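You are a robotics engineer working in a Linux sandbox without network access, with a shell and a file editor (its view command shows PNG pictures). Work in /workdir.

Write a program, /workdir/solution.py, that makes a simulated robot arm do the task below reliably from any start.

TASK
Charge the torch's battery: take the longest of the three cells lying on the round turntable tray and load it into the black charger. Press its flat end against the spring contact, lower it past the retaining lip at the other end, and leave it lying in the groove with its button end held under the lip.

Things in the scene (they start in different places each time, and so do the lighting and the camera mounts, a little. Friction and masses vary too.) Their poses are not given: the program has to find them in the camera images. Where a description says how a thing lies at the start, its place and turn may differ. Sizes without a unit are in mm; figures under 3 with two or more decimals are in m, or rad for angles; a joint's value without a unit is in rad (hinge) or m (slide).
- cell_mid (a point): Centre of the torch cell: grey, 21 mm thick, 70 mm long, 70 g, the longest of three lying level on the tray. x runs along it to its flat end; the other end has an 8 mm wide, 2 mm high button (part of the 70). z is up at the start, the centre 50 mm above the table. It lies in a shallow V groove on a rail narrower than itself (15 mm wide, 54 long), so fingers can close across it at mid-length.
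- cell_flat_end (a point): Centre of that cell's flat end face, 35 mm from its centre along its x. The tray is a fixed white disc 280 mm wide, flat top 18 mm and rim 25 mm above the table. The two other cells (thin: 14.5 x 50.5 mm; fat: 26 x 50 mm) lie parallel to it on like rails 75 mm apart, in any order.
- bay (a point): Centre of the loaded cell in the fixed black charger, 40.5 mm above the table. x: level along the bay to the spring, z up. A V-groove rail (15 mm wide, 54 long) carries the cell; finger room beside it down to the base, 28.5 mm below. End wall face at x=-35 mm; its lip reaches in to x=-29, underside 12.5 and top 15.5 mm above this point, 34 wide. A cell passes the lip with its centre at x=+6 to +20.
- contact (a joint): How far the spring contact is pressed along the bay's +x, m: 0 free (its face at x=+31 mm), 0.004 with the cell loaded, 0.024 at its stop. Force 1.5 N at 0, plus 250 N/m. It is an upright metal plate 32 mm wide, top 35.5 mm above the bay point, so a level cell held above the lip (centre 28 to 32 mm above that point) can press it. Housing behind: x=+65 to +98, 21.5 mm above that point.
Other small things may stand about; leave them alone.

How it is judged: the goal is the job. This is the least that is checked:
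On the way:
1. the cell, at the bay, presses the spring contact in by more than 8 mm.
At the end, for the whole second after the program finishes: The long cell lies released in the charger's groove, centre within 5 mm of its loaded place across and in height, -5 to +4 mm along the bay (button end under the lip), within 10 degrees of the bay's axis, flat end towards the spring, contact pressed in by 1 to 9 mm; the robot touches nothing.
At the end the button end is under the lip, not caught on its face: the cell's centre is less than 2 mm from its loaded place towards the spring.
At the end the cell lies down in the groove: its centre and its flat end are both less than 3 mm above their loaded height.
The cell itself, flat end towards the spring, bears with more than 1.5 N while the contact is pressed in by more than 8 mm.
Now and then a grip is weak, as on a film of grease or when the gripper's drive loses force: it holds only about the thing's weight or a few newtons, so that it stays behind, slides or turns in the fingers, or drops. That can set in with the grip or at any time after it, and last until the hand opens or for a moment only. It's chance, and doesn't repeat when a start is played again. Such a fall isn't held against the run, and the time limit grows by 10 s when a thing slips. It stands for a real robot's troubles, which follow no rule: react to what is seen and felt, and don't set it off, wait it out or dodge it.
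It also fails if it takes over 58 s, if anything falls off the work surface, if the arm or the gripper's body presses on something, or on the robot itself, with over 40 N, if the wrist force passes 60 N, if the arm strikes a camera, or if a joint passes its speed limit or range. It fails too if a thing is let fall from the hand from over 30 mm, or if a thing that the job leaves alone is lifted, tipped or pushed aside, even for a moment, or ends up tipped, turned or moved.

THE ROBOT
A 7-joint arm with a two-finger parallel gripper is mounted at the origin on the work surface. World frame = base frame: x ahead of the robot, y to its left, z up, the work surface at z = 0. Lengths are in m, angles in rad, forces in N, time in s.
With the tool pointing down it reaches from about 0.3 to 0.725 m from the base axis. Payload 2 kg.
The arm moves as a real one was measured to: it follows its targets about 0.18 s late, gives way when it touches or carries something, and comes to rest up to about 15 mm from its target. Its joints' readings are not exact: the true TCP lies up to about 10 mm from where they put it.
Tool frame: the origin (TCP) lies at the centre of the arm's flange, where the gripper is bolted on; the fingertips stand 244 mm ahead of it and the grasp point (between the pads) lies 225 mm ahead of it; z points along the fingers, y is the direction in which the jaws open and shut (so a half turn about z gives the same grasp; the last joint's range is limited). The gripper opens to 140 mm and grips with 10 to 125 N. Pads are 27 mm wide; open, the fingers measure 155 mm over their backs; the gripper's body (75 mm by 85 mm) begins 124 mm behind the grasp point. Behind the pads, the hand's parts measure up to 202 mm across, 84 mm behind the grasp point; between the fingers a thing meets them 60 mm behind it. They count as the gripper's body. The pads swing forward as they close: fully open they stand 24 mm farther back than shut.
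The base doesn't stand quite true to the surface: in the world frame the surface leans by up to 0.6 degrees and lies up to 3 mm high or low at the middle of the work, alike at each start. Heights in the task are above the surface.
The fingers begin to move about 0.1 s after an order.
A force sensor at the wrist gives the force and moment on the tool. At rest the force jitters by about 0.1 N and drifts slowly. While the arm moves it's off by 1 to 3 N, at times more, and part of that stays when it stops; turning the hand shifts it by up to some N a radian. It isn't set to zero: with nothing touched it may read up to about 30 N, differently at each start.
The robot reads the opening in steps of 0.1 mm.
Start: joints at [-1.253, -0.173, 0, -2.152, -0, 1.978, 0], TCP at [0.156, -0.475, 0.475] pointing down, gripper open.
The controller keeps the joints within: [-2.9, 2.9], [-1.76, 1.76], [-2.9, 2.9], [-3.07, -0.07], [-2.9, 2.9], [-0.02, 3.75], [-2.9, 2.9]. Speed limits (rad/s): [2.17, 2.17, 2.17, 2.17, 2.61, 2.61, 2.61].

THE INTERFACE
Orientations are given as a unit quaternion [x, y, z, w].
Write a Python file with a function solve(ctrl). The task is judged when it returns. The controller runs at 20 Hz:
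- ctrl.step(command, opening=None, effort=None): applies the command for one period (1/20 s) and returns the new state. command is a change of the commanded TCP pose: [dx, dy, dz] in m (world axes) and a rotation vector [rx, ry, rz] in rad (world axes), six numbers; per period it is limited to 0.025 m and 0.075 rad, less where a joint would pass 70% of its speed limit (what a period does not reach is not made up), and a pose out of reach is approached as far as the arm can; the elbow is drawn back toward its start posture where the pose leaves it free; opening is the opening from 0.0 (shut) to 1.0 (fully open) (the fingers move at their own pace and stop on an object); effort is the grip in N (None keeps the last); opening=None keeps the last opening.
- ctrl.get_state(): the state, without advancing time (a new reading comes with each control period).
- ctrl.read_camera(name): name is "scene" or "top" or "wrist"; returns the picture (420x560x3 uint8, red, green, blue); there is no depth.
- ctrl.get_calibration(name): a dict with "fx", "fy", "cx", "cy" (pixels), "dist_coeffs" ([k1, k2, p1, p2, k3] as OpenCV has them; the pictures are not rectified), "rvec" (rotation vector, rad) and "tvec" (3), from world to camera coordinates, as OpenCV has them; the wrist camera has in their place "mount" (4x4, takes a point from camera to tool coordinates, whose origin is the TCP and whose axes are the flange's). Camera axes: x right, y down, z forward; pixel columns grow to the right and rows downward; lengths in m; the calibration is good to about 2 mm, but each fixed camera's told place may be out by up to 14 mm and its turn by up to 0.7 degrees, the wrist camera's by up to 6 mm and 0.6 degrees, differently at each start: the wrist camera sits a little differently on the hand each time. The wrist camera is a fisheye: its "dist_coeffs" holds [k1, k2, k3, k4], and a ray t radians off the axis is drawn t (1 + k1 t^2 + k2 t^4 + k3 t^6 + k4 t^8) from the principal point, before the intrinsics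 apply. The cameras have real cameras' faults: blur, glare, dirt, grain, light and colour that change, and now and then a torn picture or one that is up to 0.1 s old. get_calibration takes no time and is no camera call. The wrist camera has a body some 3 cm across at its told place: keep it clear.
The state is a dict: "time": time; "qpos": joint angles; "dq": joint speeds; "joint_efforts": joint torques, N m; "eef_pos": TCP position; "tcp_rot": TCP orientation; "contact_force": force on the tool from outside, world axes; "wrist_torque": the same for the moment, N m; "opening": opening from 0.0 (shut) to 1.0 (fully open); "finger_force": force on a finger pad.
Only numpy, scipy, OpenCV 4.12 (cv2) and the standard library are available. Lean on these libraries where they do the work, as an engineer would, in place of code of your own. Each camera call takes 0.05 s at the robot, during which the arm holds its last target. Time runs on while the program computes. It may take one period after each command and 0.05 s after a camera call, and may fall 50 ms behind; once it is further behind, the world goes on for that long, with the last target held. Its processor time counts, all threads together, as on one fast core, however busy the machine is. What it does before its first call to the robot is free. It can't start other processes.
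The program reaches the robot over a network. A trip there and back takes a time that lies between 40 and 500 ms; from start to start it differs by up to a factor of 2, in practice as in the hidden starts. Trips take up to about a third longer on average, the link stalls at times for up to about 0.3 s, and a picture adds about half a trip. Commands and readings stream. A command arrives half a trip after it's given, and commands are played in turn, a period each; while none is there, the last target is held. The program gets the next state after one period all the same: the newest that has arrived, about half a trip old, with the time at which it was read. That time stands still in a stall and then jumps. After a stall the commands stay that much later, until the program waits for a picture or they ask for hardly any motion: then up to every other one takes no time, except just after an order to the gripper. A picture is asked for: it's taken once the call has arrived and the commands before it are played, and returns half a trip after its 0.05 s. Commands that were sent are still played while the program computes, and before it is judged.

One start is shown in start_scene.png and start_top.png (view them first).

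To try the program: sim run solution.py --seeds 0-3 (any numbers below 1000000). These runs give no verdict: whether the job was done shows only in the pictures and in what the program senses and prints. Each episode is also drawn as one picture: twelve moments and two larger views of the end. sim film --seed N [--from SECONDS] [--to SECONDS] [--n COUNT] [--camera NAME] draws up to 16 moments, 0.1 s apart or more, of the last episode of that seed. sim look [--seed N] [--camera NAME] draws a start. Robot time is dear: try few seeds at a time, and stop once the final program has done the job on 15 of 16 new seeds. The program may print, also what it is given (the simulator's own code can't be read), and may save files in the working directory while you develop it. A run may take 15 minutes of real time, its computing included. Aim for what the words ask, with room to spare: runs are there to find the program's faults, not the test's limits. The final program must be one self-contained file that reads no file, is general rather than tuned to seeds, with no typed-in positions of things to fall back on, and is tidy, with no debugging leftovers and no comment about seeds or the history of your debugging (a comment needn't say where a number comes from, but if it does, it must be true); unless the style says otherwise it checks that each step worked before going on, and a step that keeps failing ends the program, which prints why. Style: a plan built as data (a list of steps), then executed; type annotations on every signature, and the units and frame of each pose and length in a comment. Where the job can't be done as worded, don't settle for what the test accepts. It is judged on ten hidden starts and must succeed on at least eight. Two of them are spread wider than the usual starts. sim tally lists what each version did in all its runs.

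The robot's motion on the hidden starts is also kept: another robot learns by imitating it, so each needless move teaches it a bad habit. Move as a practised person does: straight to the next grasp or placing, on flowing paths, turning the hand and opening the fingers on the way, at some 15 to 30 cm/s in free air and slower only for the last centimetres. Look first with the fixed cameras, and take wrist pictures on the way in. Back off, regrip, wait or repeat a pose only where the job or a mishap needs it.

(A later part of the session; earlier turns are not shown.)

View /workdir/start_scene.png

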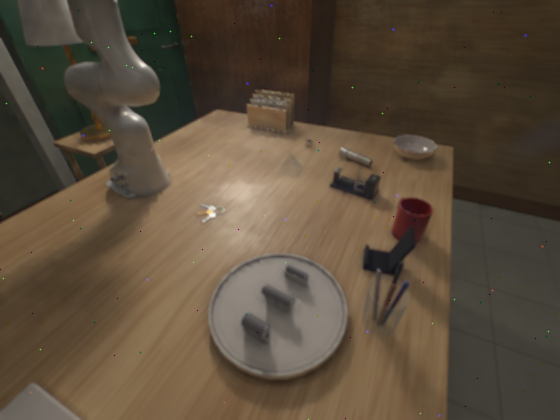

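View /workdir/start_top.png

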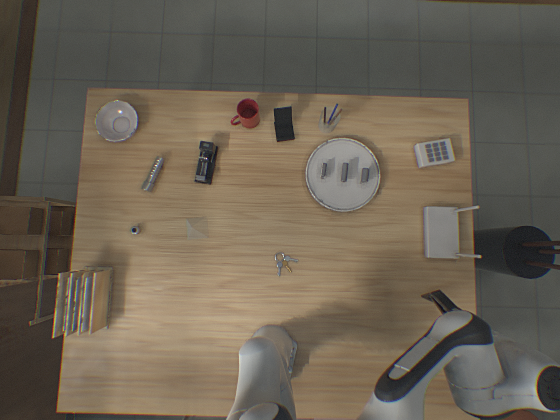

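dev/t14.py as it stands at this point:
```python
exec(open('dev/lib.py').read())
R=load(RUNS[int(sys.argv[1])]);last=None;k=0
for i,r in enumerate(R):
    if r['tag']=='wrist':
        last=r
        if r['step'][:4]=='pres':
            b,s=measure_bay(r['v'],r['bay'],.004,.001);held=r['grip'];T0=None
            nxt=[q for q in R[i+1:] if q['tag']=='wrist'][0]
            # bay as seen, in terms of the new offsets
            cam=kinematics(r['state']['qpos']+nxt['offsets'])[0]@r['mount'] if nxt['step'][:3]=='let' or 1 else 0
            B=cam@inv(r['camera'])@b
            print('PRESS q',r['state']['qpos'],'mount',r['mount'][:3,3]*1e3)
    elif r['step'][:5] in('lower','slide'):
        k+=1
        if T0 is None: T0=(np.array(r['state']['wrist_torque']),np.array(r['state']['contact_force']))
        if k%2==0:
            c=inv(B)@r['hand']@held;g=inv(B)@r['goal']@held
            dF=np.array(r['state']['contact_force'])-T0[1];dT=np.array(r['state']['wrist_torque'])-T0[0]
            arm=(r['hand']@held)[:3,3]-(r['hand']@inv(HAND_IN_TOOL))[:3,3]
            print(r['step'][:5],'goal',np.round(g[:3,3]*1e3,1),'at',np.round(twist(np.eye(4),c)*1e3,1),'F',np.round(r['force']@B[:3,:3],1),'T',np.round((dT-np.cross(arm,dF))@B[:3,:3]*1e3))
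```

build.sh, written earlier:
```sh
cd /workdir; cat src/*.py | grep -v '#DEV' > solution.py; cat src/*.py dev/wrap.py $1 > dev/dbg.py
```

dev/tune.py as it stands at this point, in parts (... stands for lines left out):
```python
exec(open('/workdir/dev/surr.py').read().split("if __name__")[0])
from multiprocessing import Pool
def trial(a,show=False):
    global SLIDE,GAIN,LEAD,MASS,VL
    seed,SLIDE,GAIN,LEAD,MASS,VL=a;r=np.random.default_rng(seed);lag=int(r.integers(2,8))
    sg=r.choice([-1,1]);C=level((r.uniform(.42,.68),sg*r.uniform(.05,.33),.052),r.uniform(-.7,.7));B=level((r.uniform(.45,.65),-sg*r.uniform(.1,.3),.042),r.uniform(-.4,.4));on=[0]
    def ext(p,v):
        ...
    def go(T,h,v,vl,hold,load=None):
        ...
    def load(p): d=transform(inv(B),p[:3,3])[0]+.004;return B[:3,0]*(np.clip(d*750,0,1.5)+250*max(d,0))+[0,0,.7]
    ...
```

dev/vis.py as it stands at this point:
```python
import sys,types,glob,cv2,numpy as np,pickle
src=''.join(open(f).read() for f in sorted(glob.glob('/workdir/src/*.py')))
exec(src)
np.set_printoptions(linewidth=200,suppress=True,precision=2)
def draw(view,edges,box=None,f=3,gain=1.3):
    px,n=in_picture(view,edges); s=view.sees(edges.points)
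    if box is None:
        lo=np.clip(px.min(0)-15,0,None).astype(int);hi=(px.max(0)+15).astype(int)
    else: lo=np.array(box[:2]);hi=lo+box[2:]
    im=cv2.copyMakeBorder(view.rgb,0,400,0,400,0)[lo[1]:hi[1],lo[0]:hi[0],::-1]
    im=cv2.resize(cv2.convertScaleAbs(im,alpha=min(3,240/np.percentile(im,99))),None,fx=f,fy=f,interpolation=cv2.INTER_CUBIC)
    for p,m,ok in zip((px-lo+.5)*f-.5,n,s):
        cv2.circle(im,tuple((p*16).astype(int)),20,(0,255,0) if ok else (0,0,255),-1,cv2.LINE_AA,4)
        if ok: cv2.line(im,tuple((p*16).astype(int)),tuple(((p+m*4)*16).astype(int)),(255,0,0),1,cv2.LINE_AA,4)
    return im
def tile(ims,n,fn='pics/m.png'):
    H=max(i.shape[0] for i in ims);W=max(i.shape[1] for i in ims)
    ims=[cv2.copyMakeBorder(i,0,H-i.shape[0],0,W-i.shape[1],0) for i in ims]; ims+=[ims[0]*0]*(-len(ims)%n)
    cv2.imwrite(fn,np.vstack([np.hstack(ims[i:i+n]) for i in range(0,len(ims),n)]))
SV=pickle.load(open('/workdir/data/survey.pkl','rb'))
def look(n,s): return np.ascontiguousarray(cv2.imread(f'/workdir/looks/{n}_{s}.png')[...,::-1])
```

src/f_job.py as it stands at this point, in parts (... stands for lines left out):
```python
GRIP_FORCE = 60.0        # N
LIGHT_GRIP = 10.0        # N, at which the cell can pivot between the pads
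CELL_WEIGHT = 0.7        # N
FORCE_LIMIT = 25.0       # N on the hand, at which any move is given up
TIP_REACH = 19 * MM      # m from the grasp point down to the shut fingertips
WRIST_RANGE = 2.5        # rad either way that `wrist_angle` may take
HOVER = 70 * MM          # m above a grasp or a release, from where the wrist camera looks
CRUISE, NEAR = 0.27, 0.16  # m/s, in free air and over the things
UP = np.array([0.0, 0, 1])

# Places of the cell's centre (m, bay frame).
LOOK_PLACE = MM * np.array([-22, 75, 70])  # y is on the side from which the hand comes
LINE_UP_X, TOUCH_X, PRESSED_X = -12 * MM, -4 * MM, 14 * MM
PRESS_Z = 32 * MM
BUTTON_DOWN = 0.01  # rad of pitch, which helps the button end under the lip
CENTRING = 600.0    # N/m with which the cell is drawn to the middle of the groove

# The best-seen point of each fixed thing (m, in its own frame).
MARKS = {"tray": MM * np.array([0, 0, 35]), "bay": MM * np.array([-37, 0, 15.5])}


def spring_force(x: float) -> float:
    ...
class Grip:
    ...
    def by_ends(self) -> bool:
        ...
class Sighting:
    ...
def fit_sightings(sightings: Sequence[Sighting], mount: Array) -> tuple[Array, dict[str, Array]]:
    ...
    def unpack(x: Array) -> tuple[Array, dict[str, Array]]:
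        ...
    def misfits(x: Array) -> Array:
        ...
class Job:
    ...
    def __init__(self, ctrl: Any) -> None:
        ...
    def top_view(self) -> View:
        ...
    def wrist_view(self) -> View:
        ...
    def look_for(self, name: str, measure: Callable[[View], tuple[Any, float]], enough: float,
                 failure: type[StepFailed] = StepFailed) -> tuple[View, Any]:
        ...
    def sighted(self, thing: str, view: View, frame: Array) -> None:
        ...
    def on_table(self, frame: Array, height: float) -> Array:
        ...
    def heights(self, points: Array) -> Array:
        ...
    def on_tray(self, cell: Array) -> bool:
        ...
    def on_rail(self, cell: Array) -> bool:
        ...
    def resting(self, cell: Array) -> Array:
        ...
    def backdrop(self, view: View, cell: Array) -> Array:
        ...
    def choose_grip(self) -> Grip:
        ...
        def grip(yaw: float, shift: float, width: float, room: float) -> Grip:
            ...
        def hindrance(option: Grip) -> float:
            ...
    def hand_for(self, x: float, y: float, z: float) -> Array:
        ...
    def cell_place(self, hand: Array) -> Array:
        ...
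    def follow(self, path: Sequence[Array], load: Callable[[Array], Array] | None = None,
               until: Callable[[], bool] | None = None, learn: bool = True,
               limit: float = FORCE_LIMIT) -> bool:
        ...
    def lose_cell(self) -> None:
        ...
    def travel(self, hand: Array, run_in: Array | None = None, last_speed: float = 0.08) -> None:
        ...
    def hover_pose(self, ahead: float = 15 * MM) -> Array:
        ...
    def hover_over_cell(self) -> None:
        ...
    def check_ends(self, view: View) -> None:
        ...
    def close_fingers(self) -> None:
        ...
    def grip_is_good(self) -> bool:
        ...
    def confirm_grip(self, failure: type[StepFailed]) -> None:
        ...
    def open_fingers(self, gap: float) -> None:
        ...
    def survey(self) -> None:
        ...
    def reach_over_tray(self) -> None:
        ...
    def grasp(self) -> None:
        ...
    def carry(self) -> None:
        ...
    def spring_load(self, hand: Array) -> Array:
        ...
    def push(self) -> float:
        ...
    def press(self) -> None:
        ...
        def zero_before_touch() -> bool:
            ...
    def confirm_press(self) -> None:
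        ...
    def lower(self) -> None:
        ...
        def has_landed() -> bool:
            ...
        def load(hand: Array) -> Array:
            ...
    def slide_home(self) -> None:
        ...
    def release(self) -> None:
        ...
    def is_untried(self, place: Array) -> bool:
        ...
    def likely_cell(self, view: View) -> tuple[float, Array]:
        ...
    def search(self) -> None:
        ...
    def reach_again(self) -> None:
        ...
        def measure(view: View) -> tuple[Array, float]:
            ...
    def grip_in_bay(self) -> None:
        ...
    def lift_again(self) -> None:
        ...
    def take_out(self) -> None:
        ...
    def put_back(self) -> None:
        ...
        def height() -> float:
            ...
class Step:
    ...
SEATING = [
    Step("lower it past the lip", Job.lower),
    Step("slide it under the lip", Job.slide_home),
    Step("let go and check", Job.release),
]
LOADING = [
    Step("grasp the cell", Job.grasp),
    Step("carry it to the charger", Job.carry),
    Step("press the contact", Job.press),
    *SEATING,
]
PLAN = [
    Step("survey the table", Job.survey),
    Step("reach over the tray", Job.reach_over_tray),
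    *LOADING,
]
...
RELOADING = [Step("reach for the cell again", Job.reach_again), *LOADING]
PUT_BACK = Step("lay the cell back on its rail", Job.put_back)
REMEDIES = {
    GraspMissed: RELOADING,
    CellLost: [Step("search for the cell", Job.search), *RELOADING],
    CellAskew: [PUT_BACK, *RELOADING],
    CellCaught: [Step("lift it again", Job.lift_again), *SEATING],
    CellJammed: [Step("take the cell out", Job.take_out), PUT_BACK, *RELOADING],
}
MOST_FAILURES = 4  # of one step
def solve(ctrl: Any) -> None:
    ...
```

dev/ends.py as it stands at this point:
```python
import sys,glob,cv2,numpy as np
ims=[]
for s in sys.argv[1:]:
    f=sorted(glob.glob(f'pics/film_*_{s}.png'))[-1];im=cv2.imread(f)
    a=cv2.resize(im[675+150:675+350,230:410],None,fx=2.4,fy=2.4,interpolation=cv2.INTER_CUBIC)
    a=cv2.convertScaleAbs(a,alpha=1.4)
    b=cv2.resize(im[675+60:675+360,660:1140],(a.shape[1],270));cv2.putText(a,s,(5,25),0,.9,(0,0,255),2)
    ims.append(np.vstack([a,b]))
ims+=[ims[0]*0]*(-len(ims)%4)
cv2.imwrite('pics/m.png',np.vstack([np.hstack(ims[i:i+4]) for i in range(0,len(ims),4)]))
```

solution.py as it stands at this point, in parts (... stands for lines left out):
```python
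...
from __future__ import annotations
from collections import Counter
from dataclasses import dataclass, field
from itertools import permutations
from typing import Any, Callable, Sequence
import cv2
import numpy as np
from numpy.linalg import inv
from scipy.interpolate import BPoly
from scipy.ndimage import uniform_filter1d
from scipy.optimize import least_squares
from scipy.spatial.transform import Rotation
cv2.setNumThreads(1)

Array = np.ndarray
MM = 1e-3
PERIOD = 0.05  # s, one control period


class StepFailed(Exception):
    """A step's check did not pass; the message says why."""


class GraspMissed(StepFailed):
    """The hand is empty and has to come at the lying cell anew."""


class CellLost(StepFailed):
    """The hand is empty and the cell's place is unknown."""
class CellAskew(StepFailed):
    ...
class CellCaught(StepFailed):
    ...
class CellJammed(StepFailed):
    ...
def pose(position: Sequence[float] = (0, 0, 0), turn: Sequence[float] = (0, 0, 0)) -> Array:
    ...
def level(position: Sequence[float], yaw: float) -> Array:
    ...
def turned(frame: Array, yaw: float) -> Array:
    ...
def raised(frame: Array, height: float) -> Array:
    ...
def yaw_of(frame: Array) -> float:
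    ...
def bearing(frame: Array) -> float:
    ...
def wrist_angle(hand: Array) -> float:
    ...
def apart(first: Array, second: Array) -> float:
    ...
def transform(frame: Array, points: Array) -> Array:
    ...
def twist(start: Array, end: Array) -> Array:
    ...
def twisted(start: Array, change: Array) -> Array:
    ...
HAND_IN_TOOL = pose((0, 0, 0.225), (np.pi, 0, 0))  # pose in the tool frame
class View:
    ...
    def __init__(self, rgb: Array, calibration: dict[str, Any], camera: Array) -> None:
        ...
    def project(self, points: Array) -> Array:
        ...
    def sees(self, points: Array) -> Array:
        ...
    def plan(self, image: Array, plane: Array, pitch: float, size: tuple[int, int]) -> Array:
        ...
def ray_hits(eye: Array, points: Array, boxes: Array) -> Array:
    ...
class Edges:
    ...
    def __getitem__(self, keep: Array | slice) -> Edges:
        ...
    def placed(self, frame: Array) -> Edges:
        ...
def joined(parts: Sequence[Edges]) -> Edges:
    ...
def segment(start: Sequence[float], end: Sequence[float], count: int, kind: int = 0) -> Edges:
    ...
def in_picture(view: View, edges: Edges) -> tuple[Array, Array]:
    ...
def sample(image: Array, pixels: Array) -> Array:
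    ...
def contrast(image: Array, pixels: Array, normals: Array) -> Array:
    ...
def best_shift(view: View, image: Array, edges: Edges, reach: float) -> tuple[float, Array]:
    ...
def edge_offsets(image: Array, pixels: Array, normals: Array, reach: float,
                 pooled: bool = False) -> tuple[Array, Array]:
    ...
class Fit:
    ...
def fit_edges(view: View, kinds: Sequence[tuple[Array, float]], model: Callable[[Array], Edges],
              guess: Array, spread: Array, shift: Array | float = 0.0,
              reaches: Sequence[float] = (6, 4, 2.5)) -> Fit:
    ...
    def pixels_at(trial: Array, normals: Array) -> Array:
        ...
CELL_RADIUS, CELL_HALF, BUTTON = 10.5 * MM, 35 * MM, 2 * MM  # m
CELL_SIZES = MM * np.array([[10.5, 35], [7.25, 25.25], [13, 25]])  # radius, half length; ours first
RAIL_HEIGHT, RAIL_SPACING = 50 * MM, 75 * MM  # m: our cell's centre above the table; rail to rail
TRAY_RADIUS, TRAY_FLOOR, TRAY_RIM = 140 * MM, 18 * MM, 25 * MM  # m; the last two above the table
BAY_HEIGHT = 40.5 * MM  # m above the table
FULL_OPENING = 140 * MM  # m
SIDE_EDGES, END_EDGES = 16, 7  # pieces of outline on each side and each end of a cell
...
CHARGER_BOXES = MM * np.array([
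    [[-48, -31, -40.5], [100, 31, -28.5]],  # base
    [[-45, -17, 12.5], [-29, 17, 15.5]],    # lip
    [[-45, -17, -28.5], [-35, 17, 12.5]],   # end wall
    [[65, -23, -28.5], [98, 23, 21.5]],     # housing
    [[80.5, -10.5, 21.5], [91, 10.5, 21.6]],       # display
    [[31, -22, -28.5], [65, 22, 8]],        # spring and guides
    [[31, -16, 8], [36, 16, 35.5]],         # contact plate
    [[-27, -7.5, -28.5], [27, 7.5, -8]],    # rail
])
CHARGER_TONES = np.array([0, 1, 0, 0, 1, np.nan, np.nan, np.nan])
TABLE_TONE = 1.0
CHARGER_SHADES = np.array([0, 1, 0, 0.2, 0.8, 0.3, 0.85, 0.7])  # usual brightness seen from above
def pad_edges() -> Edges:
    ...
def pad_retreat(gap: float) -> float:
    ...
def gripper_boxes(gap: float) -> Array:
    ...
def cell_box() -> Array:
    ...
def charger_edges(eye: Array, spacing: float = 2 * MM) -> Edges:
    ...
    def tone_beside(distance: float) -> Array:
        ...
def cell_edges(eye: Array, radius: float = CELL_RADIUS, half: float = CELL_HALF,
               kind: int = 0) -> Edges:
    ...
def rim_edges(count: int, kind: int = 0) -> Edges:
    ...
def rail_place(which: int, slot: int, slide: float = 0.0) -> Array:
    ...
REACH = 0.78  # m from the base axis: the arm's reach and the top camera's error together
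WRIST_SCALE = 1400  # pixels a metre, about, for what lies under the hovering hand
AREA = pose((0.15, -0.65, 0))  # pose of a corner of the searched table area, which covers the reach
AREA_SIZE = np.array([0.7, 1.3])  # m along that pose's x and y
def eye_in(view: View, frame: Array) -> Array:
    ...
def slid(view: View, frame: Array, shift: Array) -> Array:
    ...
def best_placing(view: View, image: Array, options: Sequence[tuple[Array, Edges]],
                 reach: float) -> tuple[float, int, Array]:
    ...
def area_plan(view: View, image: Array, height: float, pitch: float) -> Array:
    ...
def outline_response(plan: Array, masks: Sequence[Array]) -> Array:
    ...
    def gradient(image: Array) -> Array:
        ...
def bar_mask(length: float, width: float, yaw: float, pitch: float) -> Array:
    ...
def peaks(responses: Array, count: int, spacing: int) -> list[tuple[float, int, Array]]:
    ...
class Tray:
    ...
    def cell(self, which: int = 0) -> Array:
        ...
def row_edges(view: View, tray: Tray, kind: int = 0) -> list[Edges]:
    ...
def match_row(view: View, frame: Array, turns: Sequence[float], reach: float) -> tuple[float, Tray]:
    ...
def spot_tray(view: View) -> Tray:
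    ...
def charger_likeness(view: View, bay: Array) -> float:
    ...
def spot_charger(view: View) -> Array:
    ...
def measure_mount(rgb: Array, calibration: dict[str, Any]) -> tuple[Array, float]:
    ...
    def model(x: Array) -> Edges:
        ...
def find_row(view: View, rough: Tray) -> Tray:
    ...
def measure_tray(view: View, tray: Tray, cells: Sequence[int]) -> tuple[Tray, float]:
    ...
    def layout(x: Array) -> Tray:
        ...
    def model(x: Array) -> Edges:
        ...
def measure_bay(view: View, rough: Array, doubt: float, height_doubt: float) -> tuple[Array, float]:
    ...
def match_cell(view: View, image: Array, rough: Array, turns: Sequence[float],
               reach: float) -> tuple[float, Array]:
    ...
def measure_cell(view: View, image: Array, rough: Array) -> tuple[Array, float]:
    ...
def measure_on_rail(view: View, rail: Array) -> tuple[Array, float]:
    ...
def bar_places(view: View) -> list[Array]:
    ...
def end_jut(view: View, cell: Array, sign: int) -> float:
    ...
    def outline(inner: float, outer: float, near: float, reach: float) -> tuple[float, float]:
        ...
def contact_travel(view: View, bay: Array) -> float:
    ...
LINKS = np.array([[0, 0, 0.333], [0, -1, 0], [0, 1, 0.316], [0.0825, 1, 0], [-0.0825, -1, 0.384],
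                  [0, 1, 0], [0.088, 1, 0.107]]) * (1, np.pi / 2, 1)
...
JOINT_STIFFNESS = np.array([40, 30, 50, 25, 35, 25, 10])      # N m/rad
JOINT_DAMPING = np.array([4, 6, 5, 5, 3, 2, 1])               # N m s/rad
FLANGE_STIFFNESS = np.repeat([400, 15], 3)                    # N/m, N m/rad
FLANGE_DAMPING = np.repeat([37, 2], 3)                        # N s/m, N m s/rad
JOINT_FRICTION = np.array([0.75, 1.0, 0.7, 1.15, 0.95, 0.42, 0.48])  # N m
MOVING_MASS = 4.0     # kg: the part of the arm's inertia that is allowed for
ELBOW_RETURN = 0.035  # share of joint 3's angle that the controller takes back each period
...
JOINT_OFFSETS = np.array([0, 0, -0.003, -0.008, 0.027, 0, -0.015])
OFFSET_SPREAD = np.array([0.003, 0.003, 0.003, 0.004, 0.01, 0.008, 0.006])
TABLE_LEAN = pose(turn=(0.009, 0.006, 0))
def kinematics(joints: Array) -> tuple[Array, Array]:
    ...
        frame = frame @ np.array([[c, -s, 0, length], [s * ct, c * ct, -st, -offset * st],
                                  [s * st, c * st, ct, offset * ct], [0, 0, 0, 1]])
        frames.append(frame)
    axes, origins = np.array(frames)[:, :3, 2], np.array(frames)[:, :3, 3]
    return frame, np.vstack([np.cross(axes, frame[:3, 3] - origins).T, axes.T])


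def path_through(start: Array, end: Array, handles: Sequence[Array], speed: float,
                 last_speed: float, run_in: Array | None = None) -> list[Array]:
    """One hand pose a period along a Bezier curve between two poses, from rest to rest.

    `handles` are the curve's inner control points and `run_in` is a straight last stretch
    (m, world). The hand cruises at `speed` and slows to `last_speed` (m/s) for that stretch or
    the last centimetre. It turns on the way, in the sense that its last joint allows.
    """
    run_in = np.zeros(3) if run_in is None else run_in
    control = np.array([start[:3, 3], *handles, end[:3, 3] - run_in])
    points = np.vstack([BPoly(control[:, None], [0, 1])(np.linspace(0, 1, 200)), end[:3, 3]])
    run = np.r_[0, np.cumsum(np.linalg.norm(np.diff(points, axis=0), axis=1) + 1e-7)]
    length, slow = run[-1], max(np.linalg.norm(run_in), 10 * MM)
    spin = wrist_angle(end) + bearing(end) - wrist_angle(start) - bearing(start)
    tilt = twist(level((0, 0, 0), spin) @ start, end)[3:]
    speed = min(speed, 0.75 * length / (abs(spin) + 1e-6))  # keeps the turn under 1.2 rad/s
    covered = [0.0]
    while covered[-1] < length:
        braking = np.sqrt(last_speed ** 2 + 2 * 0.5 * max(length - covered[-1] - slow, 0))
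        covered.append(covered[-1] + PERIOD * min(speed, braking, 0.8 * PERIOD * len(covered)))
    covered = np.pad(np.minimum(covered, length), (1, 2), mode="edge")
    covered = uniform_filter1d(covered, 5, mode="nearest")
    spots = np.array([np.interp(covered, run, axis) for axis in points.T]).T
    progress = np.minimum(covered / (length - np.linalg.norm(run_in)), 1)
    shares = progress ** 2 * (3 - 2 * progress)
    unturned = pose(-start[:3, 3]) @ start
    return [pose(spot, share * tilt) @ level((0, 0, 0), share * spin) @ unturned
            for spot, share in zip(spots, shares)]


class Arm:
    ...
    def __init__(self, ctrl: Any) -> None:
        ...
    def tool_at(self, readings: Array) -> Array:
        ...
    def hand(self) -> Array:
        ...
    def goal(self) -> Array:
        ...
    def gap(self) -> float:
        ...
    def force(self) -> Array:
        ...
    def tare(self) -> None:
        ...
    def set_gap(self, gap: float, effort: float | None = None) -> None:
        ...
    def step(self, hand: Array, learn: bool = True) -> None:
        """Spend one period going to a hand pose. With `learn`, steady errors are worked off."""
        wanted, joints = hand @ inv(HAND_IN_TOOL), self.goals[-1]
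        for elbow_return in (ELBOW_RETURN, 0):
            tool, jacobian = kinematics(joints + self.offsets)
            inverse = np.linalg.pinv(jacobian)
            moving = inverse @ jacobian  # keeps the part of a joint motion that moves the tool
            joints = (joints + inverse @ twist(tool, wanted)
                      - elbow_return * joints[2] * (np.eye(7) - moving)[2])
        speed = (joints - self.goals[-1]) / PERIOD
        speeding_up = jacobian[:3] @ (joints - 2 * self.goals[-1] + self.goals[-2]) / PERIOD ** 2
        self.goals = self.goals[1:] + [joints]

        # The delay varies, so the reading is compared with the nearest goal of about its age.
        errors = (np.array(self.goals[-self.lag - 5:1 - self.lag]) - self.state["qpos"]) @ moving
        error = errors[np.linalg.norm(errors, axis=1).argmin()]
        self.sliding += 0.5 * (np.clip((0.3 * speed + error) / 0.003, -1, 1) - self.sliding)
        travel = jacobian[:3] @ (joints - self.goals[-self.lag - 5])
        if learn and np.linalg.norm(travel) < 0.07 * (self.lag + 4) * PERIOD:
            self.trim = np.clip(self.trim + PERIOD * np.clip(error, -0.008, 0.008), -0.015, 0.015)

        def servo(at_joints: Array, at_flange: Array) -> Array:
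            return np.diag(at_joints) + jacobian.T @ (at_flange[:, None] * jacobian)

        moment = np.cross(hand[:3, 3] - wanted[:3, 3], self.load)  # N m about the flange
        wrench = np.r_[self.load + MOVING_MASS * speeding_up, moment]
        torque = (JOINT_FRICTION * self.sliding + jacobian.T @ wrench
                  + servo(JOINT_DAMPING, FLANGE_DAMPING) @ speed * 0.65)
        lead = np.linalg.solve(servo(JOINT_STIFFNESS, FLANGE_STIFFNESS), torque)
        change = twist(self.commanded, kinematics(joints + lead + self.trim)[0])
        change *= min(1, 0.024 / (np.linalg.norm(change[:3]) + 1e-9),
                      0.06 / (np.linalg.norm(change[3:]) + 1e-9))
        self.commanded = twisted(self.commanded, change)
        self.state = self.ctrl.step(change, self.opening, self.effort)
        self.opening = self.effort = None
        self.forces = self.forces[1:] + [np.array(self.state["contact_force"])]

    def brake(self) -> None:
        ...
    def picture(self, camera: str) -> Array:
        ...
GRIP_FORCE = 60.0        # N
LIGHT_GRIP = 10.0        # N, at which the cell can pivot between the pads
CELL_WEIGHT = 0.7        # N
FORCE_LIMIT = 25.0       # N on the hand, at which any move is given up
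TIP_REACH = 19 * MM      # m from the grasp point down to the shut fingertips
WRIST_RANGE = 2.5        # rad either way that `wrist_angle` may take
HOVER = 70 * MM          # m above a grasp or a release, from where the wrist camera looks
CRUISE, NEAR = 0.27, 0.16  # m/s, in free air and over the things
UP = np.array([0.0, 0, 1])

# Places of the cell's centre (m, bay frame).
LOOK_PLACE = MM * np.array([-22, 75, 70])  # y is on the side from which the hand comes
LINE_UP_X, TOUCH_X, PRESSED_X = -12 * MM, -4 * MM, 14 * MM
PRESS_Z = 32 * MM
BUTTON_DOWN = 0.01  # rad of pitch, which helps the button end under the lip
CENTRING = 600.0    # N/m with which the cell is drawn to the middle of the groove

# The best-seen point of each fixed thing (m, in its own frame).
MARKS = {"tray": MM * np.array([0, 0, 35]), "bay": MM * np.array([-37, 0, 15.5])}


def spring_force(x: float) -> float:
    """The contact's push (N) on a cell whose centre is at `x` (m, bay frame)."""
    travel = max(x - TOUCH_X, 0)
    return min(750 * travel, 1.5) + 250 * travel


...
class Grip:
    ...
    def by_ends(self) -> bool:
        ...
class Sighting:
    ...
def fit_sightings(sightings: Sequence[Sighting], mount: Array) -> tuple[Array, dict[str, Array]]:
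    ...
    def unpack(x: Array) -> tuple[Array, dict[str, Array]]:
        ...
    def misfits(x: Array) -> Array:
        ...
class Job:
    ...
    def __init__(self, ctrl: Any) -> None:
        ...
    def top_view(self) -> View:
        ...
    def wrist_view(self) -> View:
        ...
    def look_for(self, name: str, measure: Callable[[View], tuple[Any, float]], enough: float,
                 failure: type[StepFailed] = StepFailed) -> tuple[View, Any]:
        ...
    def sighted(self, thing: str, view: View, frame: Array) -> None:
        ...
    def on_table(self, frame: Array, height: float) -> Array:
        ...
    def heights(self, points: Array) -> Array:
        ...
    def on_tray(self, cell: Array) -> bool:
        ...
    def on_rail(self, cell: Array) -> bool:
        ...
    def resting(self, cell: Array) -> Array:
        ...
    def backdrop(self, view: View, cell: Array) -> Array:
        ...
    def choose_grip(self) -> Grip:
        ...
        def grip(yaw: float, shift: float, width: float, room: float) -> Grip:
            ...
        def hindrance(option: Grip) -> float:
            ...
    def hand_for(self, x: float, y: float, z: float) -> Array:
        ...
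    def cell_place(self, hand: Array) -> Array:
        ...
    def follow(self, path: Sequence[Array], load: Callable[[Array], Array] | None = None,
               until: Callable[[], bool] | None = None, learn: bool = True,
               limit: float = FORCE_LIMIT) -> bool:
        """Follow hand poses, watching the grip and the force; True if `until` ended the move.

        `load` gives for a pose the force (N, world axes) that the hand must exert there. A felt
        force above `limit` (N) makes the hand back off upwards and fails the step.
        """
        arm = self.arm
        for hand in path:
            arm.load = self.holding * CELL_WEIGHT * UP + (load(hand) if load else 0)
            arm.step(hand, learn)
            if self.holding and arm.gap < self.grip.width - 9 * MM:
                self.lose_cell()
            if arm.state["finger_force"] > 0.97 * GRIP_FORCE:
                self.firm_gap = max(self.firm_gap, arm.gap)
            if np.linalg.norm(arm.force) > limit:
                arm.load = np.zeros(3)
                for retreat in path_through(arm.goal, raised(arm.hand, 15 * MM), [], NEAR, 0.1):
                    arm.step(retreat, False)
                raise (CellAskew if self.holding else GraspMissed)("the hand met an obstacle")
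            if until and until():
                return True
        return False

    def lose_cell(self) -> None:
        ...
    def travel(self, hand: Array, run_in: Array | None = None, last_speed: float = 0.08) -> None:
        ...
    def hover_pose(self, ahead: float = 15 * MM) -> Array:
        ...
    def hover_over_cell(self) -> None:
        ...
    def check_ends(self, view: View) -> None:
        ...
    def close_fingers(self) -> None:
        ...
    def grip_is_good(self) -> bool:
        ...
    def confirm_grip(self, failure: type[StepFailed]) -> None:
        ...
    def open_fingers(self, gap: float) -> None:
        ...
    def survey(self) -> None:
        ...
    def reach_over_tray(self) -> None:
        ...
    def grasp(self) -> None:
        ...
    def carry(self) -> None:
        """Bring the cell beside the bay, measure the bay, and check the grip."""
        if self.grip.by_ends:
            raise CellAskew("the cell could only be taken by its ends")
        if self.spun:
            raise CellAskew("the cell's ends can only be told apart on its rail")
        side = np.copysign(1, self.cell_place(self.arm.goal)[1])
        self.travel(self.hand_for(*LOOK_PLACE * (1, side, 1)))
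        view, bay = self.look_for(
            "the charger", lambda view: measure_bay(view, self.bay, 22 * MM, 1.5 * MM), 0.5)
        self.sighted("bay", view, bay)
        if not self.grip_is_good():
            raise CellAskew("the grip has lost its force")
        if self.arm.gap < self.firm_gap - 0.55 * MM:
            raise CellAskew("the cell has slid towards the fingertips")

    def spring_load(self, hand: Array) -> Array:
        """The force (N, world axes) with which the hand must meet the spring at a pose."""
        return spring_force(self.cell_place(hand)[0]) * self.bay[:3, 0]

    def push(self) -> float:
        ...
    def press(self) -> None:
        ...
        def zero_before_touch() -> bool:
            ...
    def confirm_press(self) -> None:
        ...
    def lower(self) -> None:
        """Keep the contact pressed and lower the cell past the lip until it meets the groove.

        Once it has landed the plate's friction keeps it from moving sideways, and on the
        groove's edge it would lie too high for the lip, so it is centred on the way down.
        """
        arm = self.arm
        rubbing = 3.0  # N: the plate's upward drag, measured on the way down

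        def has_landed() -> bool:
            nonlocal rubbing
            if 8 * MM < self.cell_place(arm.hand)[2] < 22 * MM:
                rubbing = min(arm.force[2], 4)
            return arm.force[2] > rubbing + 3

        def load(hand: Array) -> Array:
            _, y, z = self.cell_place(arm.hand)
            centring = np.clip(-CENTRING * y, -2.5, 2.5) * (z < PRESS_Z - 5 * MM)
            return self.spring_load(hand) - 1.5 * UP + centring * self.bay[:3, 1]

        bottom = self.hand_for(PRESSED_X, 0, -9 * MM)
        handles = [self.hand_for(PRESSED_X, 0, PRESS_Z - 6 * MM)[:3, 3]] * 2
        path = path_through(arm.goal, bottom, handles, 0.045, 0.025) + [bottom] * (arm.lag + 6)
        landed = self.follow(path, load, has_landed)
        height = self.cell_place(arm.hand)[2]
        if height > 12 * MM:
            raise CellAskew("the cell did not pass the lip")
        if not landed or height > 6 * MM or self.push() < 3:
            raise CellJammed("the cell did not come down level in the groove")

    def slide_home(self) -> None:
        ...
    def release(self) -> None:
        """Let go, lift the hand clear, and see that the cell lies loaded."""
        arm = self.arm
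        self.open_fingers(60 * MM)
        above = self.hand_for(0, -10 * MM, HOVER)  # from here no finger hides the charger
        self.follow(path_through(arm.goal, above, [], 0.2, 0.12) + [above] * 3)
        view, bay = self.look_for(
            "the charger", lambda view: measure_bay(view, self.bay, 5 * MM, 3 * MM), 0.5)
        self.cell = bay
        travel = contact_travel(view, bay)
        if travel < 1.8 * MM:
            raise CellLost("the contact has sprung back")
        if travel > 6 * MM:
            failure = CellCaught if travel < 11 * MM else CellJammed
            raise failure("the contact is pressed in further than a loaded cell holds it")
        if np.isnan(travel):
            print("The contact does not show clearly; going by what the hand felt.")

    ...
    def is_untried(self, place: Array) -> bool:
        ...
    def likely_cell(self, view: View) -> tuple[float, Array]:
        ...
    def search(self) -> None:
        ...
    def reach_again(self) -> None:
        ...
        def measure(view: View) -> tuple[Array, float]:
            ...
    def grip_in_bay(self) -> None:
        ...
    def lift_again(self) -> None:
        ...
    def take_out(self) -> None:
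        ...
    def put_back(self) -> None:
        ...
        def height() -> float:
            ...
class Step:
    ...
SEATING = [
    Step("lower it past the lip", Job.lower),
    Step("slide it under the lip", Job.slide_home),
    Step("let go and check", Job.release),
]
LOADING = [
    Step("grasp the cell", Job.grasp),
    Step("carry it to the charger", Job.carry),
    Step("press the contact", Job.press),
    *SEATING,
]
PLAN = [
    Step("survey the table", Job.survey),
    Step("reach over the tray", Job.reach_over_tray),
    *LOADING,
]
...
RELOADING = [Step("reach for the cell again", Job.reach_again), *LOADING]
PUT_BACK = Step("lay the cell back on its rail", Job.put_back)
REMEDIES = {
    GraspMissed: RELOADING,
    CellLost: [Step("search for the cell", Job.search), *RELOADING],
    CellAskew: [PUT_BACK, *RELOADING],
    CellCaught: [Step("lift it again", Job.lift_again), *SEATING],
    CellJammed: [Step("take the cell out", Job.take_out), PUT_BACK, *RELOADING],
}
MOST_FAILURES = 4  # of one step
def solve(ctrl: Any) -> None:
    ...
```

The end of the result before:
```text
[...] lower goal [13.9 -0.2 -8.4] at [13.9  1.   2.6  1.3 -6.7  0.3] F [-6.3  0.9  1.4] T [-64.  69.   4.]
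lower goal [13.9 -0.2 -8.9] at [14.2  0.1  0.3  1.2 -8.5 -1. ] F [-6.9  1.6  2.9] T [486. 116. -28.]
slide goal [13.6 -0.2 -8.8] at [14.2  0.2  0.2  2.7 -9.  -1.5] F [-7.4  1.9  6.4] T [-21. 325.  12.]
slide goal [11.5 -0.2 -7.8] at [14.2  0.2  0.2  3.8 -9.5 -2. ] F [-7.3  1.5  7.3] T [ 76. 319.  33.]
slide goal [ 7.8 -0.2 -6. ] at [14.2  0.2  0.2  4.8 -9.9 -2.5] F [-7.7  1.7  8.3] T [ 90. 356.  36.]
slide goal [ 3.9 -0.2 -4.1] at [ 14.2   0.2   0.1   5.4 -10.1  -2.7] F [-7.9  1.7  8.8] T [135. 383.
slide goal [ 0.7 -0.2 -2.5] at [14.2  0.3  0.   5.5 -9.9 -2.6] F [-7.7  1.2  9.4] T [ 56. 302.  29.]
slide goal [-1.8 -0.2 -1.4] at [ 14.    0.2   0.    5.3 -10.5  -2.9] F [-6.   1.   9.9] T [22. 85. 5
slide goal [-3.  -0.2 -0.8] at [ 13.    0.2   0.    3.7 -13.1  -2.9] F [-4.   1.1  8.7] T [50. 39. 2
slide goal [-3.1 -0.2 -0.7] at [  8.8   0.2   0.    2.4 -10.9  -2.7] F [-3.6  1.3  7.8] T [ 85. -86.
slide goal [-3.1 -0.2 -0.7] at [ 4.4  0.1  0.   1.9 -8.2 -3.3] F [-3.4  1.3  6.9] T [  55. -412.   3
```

```bash
cd /workdir && python3 dev/t14.py -2 | cut -c1-90; cat dev/surr.py | head -80
```

```text
PRESS q [ 0.01  0.59  0.08 -1.53 -0.07  2.13  0.38] mount [-68.85  21.05  20.9 ]
lower goal [12.7 -3.3 31.2] at [ 12.5  -3.   32.8   1.1 -11.1 -10.3] F [-5.4  0.7  1.4] T 
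lower goal [13.2 -2.  28.5] at [ 12.5  -3.   32.8   1.  -11.1 -10.2] F [-5.5  0.7  1.6] T 
lower goal [13.6 -1.  24.2] at [ 12.4  -3.   32.6   0.9 -10.9 -10.2] F [-5.4  0.5  1.8] T 
lower goal [13.7 -0.6 19.7] at [ 12.2  -3.5  31.1  -1.1  -9.5 -10.4] F [-5.4  0.   2.2] T 
lower goal [13.8 -0.4 15.2] at [ 12.3  -4.   28.1  -4.2  -8.  -10.1] F [-5.3 -0.6  2.5] T 
lower goal [13.8 -0.4 10.7] at [12.6 -4.1 22.5 -6.8 -7.3 -9.6] F [-5.5 -0.6  2.3] T [ -29.
lower goal [13.9 -0.4  6.2] at [13.  -3.8 17.5 -7.5 -7.3 -8.7] F [-5.8 -0.5  1.9] T [-127.
lower goal [13.9 -0.4  2.1] at [13.4 -3.4 13.2 -7.4 -7.2 -7. ] F [-5.4 -0.7  2.1] T [-14. 
lower goal [13.9 -0.4 -1.3] at [13.7 -0.8  8.8 -3.7 -8.2 -5.5] F [-5.1 -1.4  1.9] T [ -0. 
lower goal [13.9 -0.4 -3.9] at [13.7  1.8  4.3 -1.  -9.1 -3.4] F [-5.4 -1.4  1.6] T [-100.
lower goal [13.9 -0.4 -6.4] at [13.8  2.8  1.8 -0.3 -9.8 -2.1] F [-6.6 -1.6  5.3] T [-583.
slide goal [12.7 -0.4 -5.9] at [13.9  2.2  1.5 -1.  -9.9 -0.6] F [-7.3 -1.3  7.2] T [-24. 
slide goal [ 9.7 -0.4 -4.6] at [13.9  0.3 -0.9 -3.4 -9.9 -0.1] F [-5.6  0.7  2.6] T [-143.
slide goal [ 5.6 -0.4 -2.9] at [ 14.1   0.4  -1.4  -3.3 -10.6  -0. ] F [-5.7  0.8  5.3] T 
slide goal [ 1.9 -0.4 -1.4] at [ 13.4   0.5  -1.5  -4.4 -11.6   0.9] F [-4.4  0.   5.5] T 
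slide goal [-1.  -0.4 -0.2] at [ 9.9  0.5 -1.5 -4.8 -9.7  1.1] F [-3.4  0.2  4.8] T [-55. 
slide goal [-2.7 -0.4  0.6] at [ 4.9  0.5 -1.5 -4.9 -6.3  1.1] F [-3.   0.3  3.6] T [-177.
slide goal [-3.1 -0.4  0.7] at [ 0.5  0.4 -1.6 -5.  -4.5  1.8] F [-2.5  0.3  2.9] T [ -61.
exec(open('/workdir/dev/vis.py').read())
sys.path.insert(0,'/workdir/dev');from plot import plot
_m=[4.97,.647,3.23,3.59,1.23,1.67,1.8];_I=[.02,.02,.03,.025,.025,.004,.012]
_c=np.array([[.004,.002,-.05],[-.003,-.029,.003],[.028,.039,-.067],[-.053,.104,.027],[-.012,.041,-.038],[.06,-.014,-.01],[0.005,0,.03]])
def mass(q):
    T=np.eye(4);F=[]
    for a,(l,tw,o) in zip(q,LINKS):
        T=T@pose((l,0,0),(tw,0,0))@pose((0,0,o),(0,0,a));F.append(T)
    F=np.array(F);Z=F[:,:3,2];O=F[:,:3,3];M=np.diag([.2,.2,.15,.15,.05,.08,.04])
    for l in range(7):
        Jv=np.cross(Z,F[l,:3,:3]@_c[l]+O[l]-O).T.copy();Jw=Z.T.copy();Jv[:,l+1:]=0;Jw[:,l+1:]=0
        M=M+_m[l]*Jv.T@Jv+_I[l]*Jw.T@Jw
    return M*.9
class Sim:
    def __init__(s,q,lag=4,fr=1,bias=0,ext=None):
        s.q=q.copy();s.qd=q.copy();s.v=q*0;s.T=kinematics(q)[0];s.lag=lag;s.t=0;s.ext=ext;s.F=np.zeros(3)
        s.fr=np.array([.8,1.1,.75,1.25,1.02,.46,.52])*fr;s.bias=np.array([.35,0,.3,0,0,0,0])+bias;s.states=[s.st()]*lag;s.log=[];s.lam=q*0
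    def st(s): return dict(time=s.t,qpos=s.q.copy(),dq=s.v.copy(),contact_force=s.F.copy(),opening=.15)
    def get_state(s): return s.states[0]
    def read_camera(s,n):
        for i in range(int(s.lag*1.5)): s.adv(s.qd)
        s.states=[s.st()]*s.lag
    def step(s,c,o=None,e=None):
        s.T=twisted(s.T,c);q0=s.qd.copy();J=kinematics(q0)[1];s.qd=q0-.035*(np.eye(7)-np.linalg.pinv(J)@J)[2]*q0[2]
        for i in range(2): T,J=kinematics(s.qd);s.qd=s.qd+np.linalg.pinv(J)@twist(T,s.T)
        s.adv(q0);s.states=s.states[1:]+[s.st()];return s.states[0]
    def adv(s,q0):
        T,J=kinematics(s.q);M=mass(s.q);K=np.diag(JOINT_STIFFNESS)+J.T@(FLANGE_STIFFNESS[:,None]*J);D=np.diag(JOINT_DAMPING)+J.T@(FLANGE_DAMPING[:,None]*J)
        n=8;h=.05/n;A=np.linalg.inv(M+h*D);r=T[:3,2]*.225;Jt=J[:3]+np.cross(J[3:].T,r).T;p0=T[:3,3]+r;qq=s.q.copy()
        for i in range(n):
            s.F=s.ext(p0+Jt@(s.q-qq),Jt@s.v) if s.ext else s.F
            v=A@(M@s.v+h*(K@(q0+(s.qd-q0)*(i+1)/n-s.q)+s.bias+Jt.T@s.F))+h*A@s.lam
            for it in range(3):
                for j in range(7):
                    l=min(max(s.lam[j]-v[j]/(h*A[j,j]),-s.fr[j]),s.fr[j]);v=v+h*A[:,j]*(l-s.lam[j]);s.lam[j]=l
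            s.v=v;s.q=s.q+h*v
        s.t+=.05;s.log.append((s.t,kinematics(s.q)[0]@HAND_IN_TOOL,s.T@HAND_IN_TOOL,s.F))
if __name__=='__main__':
    L=SV['log'];s=Sim(L[0][3]['qpos'],5);P=[]
    pics={p[5] for p in SV['pics'][3:]}
    for i,l in enumerate(L):
        if i in pics: s.read_camera(0)
        st=s.step(twist(s.T,pose(l[0],Rotation.from_quat(l[1]).as_rotvec())))
        c=pose(L[max(i-7,0)][0],Rotation.from_quat(L[max(i-7,0)][1]).as_rotvec())@HAND_IN_TOOL
        P.append(np.r_[twist(c,kinematics(st['qpos'])[0]@HAND_IN_TOOL),twist(c,kinematics(l[3]['qpos'])[0]@HAND_IN_TOOL)])
    P=np.clip(np.array(P)*1e3,-30,30);t=np.arange(len(P))*.05
    plot([('axis %d red=stand-in green=real'%i,t,P[:,[i,i+6]]) for i in (0,1,2,5)],'pics/p.png')
```

```bash
cd /workdir && cat > dev/tune2.py <<'E'
import sys
base=open('/workdir/dev/surr.py').read().split("if __name__")[0]
def run(args):
    reps,seed=args
    G={}
    src=base.replace("exec(open('/workdir/dev/vis.py').read())","")
    vis=open('/workdir/dev/vis.py').read().split("np.set_print")[0].replace("exec(src)","for a,b in REPS:\n assert a in src,a\n src=src.replace(a,b)\nexec(src)")
    G['REPS']=reps;G['__name__']='__main__';exec(vis,G);exec(src,G);G['note']=lambda *a:0
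    np=G['np'];level=G['level'];inv=G['inv'];rng=np.random.default_rng(seed)
    lag=int(rng.choice([2,3,3,3,4,4,5,7]));side=rng.choice([-1,1])
    bay=level((rng.uniform(.45,.69),side*rng.uniform(0,.25),.043),rng.uniform(-.45,.45));cell=level((rng.uniform(.45,.6),bay[1,3]-side*rng.uniform(.25,.45),.05),rng.uniform(-.7,.7))
    e=rng.choice([-1,1])*rng.choice([.0005,.001,.002,.0035]);mu=rng.uniform(.3,.7)
    s=G['Sim'](np.array([-1.253,-0.173,0,-2.152,0,1.978,0]),lag,rng.uniform(.85,1.15))
    s.get_calibration=lambda n:0
    st0=s.st;s.st=lambda:dict(st0(),finger_force=60);s.states=[s.st()]*lag
    j=G['Job'](s);a=j.arm;a.offsets=np.zeros(7);a.lag=lag+1;j.bay=bay;j.grip=G['Grip'](G['pose']((0,0,-.006)),.021,.04)
    j.travel(G['raised'](cell,.076));a.picture(0);j.follow(G['path_through'](a.goal,G['raised'](cell,.006),[],.16,.06)+[G['raised'](cell,.006)]*6);a.picture(0)
    j.travel(j.hand_for(*G['LOOK_PLACE']*(1,-side,1)));a.picture(0)
    def ext(p,v):
        l=G['transform'](inv(bay),p);f=G['spring_force'](l[0]) if l[2]<.052 else 0;vl=v@bay[:3,:3];t=vl[1:]/np.sqrt(vl[1:]@vl[1:]+.006**2)
        return bay[:3,:3]@np.r_[-f,-mu*f*t]
    s.ext=ext;j.confirm_press=lambda:a.picture(0);j.press()
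    j.bay=bay@G['pose']((0,e,0));n=len(s.log)
    try: j.lower()
    except G['StepFailed']: pass
    P=np.array([j.cell_place(l[1]) for l in s.log[n:]]);k=np.argmax(P[:,2]<.001)
    return e*1e3,P[k,1]*1e3,k*.05,lag
if __name__=='__main__':
    from multiprocessing import Pool
    import numpy as np
    V=eval(open('/workdir/dev/variants.py').read())
    with Pool() as p:
        for name,reps in V.items():
            r=np.array(p.map(run,[(reps,s) for s in range(60)]));y=abs(r[:,1]);big=abs(r[:,0])>1.5
            print('%-26s rms small %.2f big %.2f max %.1f n>1.5 %d n>2.2 %d  signed big %.2f t %.2f'%(name,np.sqrt(np.mean(y[~big]**2)),np.sqrt(np.mean(y[big]**2)),y.max(),(y>1.5).sum(),(y>2.2).sum(),np.mean((r[:,1]*np.sign(r[:,0]))[big]),r[:,2].mean()),flush=True)
E
cat > dev/variants.py <<'E'
{**{'K%d'%k:[('CENTRING = 600.0','CENTRING = %d'%k)] for k in(0,150,300,600)},
**{'K%d band%s'%(k,b):[('CENTRING = 600.0','CENTRING = %d'%k),('error) / 0.003','error) / %s'%b)] for k in(0,150) for b in('0.002','np.array([.0015,.003,.0015,.003,.003,.003,.003])')},
**{'K%d slow'%k:[('CENTRING = 600.0','CENTRING = %d'%k),('handles, 0.045, 0.025','handles, 0.03, 0.025')] for k in(0,150)}}
E
nproc; export OMP_NUM_THREADS=1; time python3 dev/tune2.py
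```

```text
4
multiprocessing.pool.RemoteTraceback: 
"""
Traceback (most recent call last):
  File "/workdir/dev/tune2.py", line 24, in run
    try: j.lower()
         ~~~~~~~^^
  File "<string>", line 1385, in lower
AttributeError: 'Job' object has no attribute 'tray'
"""

The above exception was the direct cause of the following exception:

Traceback (most recent call last):
  File "/workdir/dev/tune2.py", line 34, in <module>
    r=np.array(p.map(run,[(reps,s) for s in range(60)]));y=abs(r[:,1]);big=abs(r[:,0])>1.5
               ~~~~~^^^^^^^^^^^^^^^^^^^^^^^^^^^^^^^^^^^
AttributeError: 'Job' object has no attribute 'tray'

real	0m4.129s
user	0m14.235s
sys	0m0.351s
```

```bash
cd /workdir && sed -i "s/j.bay=bay;j.grip/j.bay=bay;j.tray=G['Tray'](bay,(0,1,-1));j.grip/" dev/tune2.py; export OMP_NUM_THREADS=1; time python3 dev/tune2.py
```

```text
K0                         rms small 0.61 big 0.74 max 1.7 n>1.5 1 n>2.2 0  signed big 0.06 t 0.93
K150                       rms small 0.52 big 0.63 max 1.5 n>1.5 0 n>2.2 0  signed big 0.27 t 0.93
K300                       rms small 0.45 big 0.64 max 1.6 n>1.5 1 n>2.2 0  signed big 0.44 t 0.93
K600                       rms small 0.40 big 0.90 max 2.0 n>1.5 4 n>2.2 0  signed big 0.65 t 0.93
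K0 band0.002               rms small 0.60 big 0.69 max 1.4 n>1.5 0 n>2.2 0  signed big -0.02 t 0.93
K0 bandnp.array([.0015,.003,.0015,.003,.003,.003,.003]) rms small 0.59 big 0.76 max 1.7 n>1.5 1 n>2.2 0  signed big 0.03 t 0.93
K150 band0.002             rms small 0.52 big 0.59 max 1.3 n>1.5 0 n>2.2 0  signed big 0.20 t 0.93
K150 bandnp.array([.0015,.003,.0015,.003,.003,.003,.003]) rms small 0.52 big 0.64 max 1.4 n>1.5 0 n>2.2 0  signed big 0.25 t 0.93
K0 slow                    rms small 0.58 big 0.66 max 1.4 n>1.5 0 n>2.2 0  signed big 0.29 t 1.28
K150 slow                  rms small 0.46 big 0.58 max 1.2 n>1.5 0 n>2.2 0  signed big 0.36 t 1.28

real	2m25.121s
user	8m46.988s
sys	0m0.507s
```

```bash
cd /workdir && sed -i 's/CENTRING = 600.0    #/CENTRING = 230.0    #/' src/f_job.py && cat > dev/side.py <<'E'
N=[0];_cp=Job.confirm_press
def _cp2(j):
    _cp(j);N[0]+=1
    if N[0]<3: j.bay=j.bay@pose((0,(-.0045,.004)[N[0]-1],0));print('  >> sideways error',j.arm.state['time'])
Job.confirm_press=_cp2
_sh=SEATING[1].action
def _sh2(j):
    try: _sh(j)
    except CellCaught:
        if N[0]!=2: raise
        print('  >> felt check suppressed')
object.__setattr__(SEATING[1],'action',_sh2)
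E
sh build.sh dev/side.py; sim run dev/dbg.py --seeds 106
```

```text
seed 106: ran (25.85 s, 0.5 s of it while the program computed)
  peaks (forces smoothed over 0.04 s; joint_speed as a share of its limit): {'wrist_N': 11.62, 'joint_speed': 0.37}
  printed:
      mount 100.0 4
      look the tray 84.4
      sighted tray [-0. -0.  0.  0.  0. -0.  0.] [ 606.2 -281.2    1.4] [-0.3  0.2  0. ]
      jut 1.4
      look tray again 93.8
      sighted tray [ 0.  -0.1 -0.1 -0.1 -1.9 -1.3 -0.1] [ 6.050e+02 -2.817e+02  6.000e-01] [-0.7 -0.4  0.4]
      held [-1.5 -7.  -3.2] 17.3
      look the charger 73.7
      bay moved [  0.3   0.8   0.5  -0.1   0.1 -16. ] 17.3
      sighted bay [ 0.  -0.1 -0.1 -0.1 -1.9 -1.3 -0.1] [684.8  59.4  44.2] [0. 0. 0.]
      pressed 77.2 [ 2.4  3.3 -0.2  0.  -0.1  6.5] [14.1  1.  32.7] [-5.   0.5  1.5]
      sighted bay [-0.   0.5  0.2 -0.2  2.8 -1.2 -0.8] [686.7  63.8  43.4] [-0.5  1.1 -0.5]
      >> sideways error 9.8083
      lowered True 2.3 [14.  -0.9  3. ] [-6.8 -1.7  8. ] [685.6  59.5  43.4] [ 6.054e+02 -2.804e+02  1.000e-01]
      home False [ 3.3 -1.2  3. ] [-3. -0.  2.] [ 2.9 -0.6  3.8]
    Could not slide it under the lip: the button end caught on the lip.
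      pressed 80.3 [ 1.4  4.6  0.1 -0.   0.  -2.2] [12.8 -0.4 30.2] [-5.1 -0.5  0.5]
      sighted bay [-0.   0.6  0.3 -0.4  2.6 -0.6 -0.7] [686.7  63.7  43.3] [-0.2 -0.3 -0.2]
      >> sideways error 13.575
      lowered True 2.5 [14.1  0.4  3.2] [-7.2 -0.8  5.9] [687.8  67.6  43.3] [ 605.5 -280.4    0. ]
      home False [3.3 0.4 3.1] [-3.  -0.   2.2] [ 2.9 -0.6  3.4]
      >> felt check suppressed
      release [3.3 0.4 3.1]
      look the charger 73.6
      final 7.9 17.5
    Could not let go and check: the contact is pressed in further than a loaded cell holds it.
      pressed 76.7 [-0.5 -3.2 -0.1 -0.   0.  -0.7] [13.1  0.4 29.9] [-5.9 -0.1 -1.7]
      sighted bay [-0.   0.8  0.5 -0.7  3.5 -0.6 -0.6] [686.8  64.3  43. ] [-0.5 -0.1 -0.2]
      lowered True 0.7 [14.1  0.7  1.6] [-7.6  0.5  4.5] [686.8  64.3  43. ] [ 6.054e+02 -2.800e+02 -2.000e-01]
      home True [1.5 0.6 1.5] [-3.  -0.   0.6] [-2.8 -0.2  2.7]
      release [1.5 0.6 1.5]
      look the charger 81.0
      final 4.5 24.4
    The cell is loaded.
    /workdir/data/r_1799222028578.pkl
seed 106 drawn, picture: /workdir/pics/film_38_106.png
1 run
```

```bash
cd /workdir && python3 - <<'E'
p='src/f_job.py';s=open(p).read()
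s=s.replace("        travel = contact_travel(view, bay)\n","        travel = contact_travel(view, bay)  # m: 4 mm if loaded, 8 to 10 mm if caught on the lip\n")
open(p,'w').write(s)
E
sh build.sh; awk 'length>100{print FILENAME":"FNR": "$0}' solution.py; python3 -m pyflakes solution.py; grep -c DEV solution.py
sed -i 's/im\[675+150:675+350,230:410\]/im[675+150:675+350,245:425]/; s/alpha=1.4/alpha=1.25/' dev/ends.py
sim run solution.py --seeds 110-113 | grep -v drawn;  python3 dev/ends.py 110 111 112 113
```

View /workdir/pics/m.png

```text
0
seed 110: ran (15.37 s, 0.4 s of it while the program computed)
  peaks (forces smoothed over 0.04 s; joint_speed as a share of its limit): {'wrist_N': 9.78, 'joint_speed': 0.28}
  printed:
    The cell is loaded.
seed 111: ran (28.36 s, 0.53 s of it while the program computed)
  peaks (forces smoothed over 0.04 s; joint_speed as a share of its limit): {'wrist_N': 11.89, 'joint_speed': 0.3}
  printed:
    Could not carry it to the charger: the grip has lost its force.
    The cell is loaded.
seed 112: ran (15.02 s, 0.4 s of it while the program computed)
  peaks (forces smoothed over 0.04 s; joint_speed as a share of its limit): {'wrist_N': 10.83, 'joint_speed': 0.34}
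  printed:
    The cell is loaded.
seed 113: ran (13.98 s, 0.4 s of it while the program computed)
  peaks (forces smoothed over 0.04 s; joint_speed as a share of its limit): {'wrist_N': 10.05, 'joint_speed': 0.27}
  printed:
    The cell is loaded.
4 run
```

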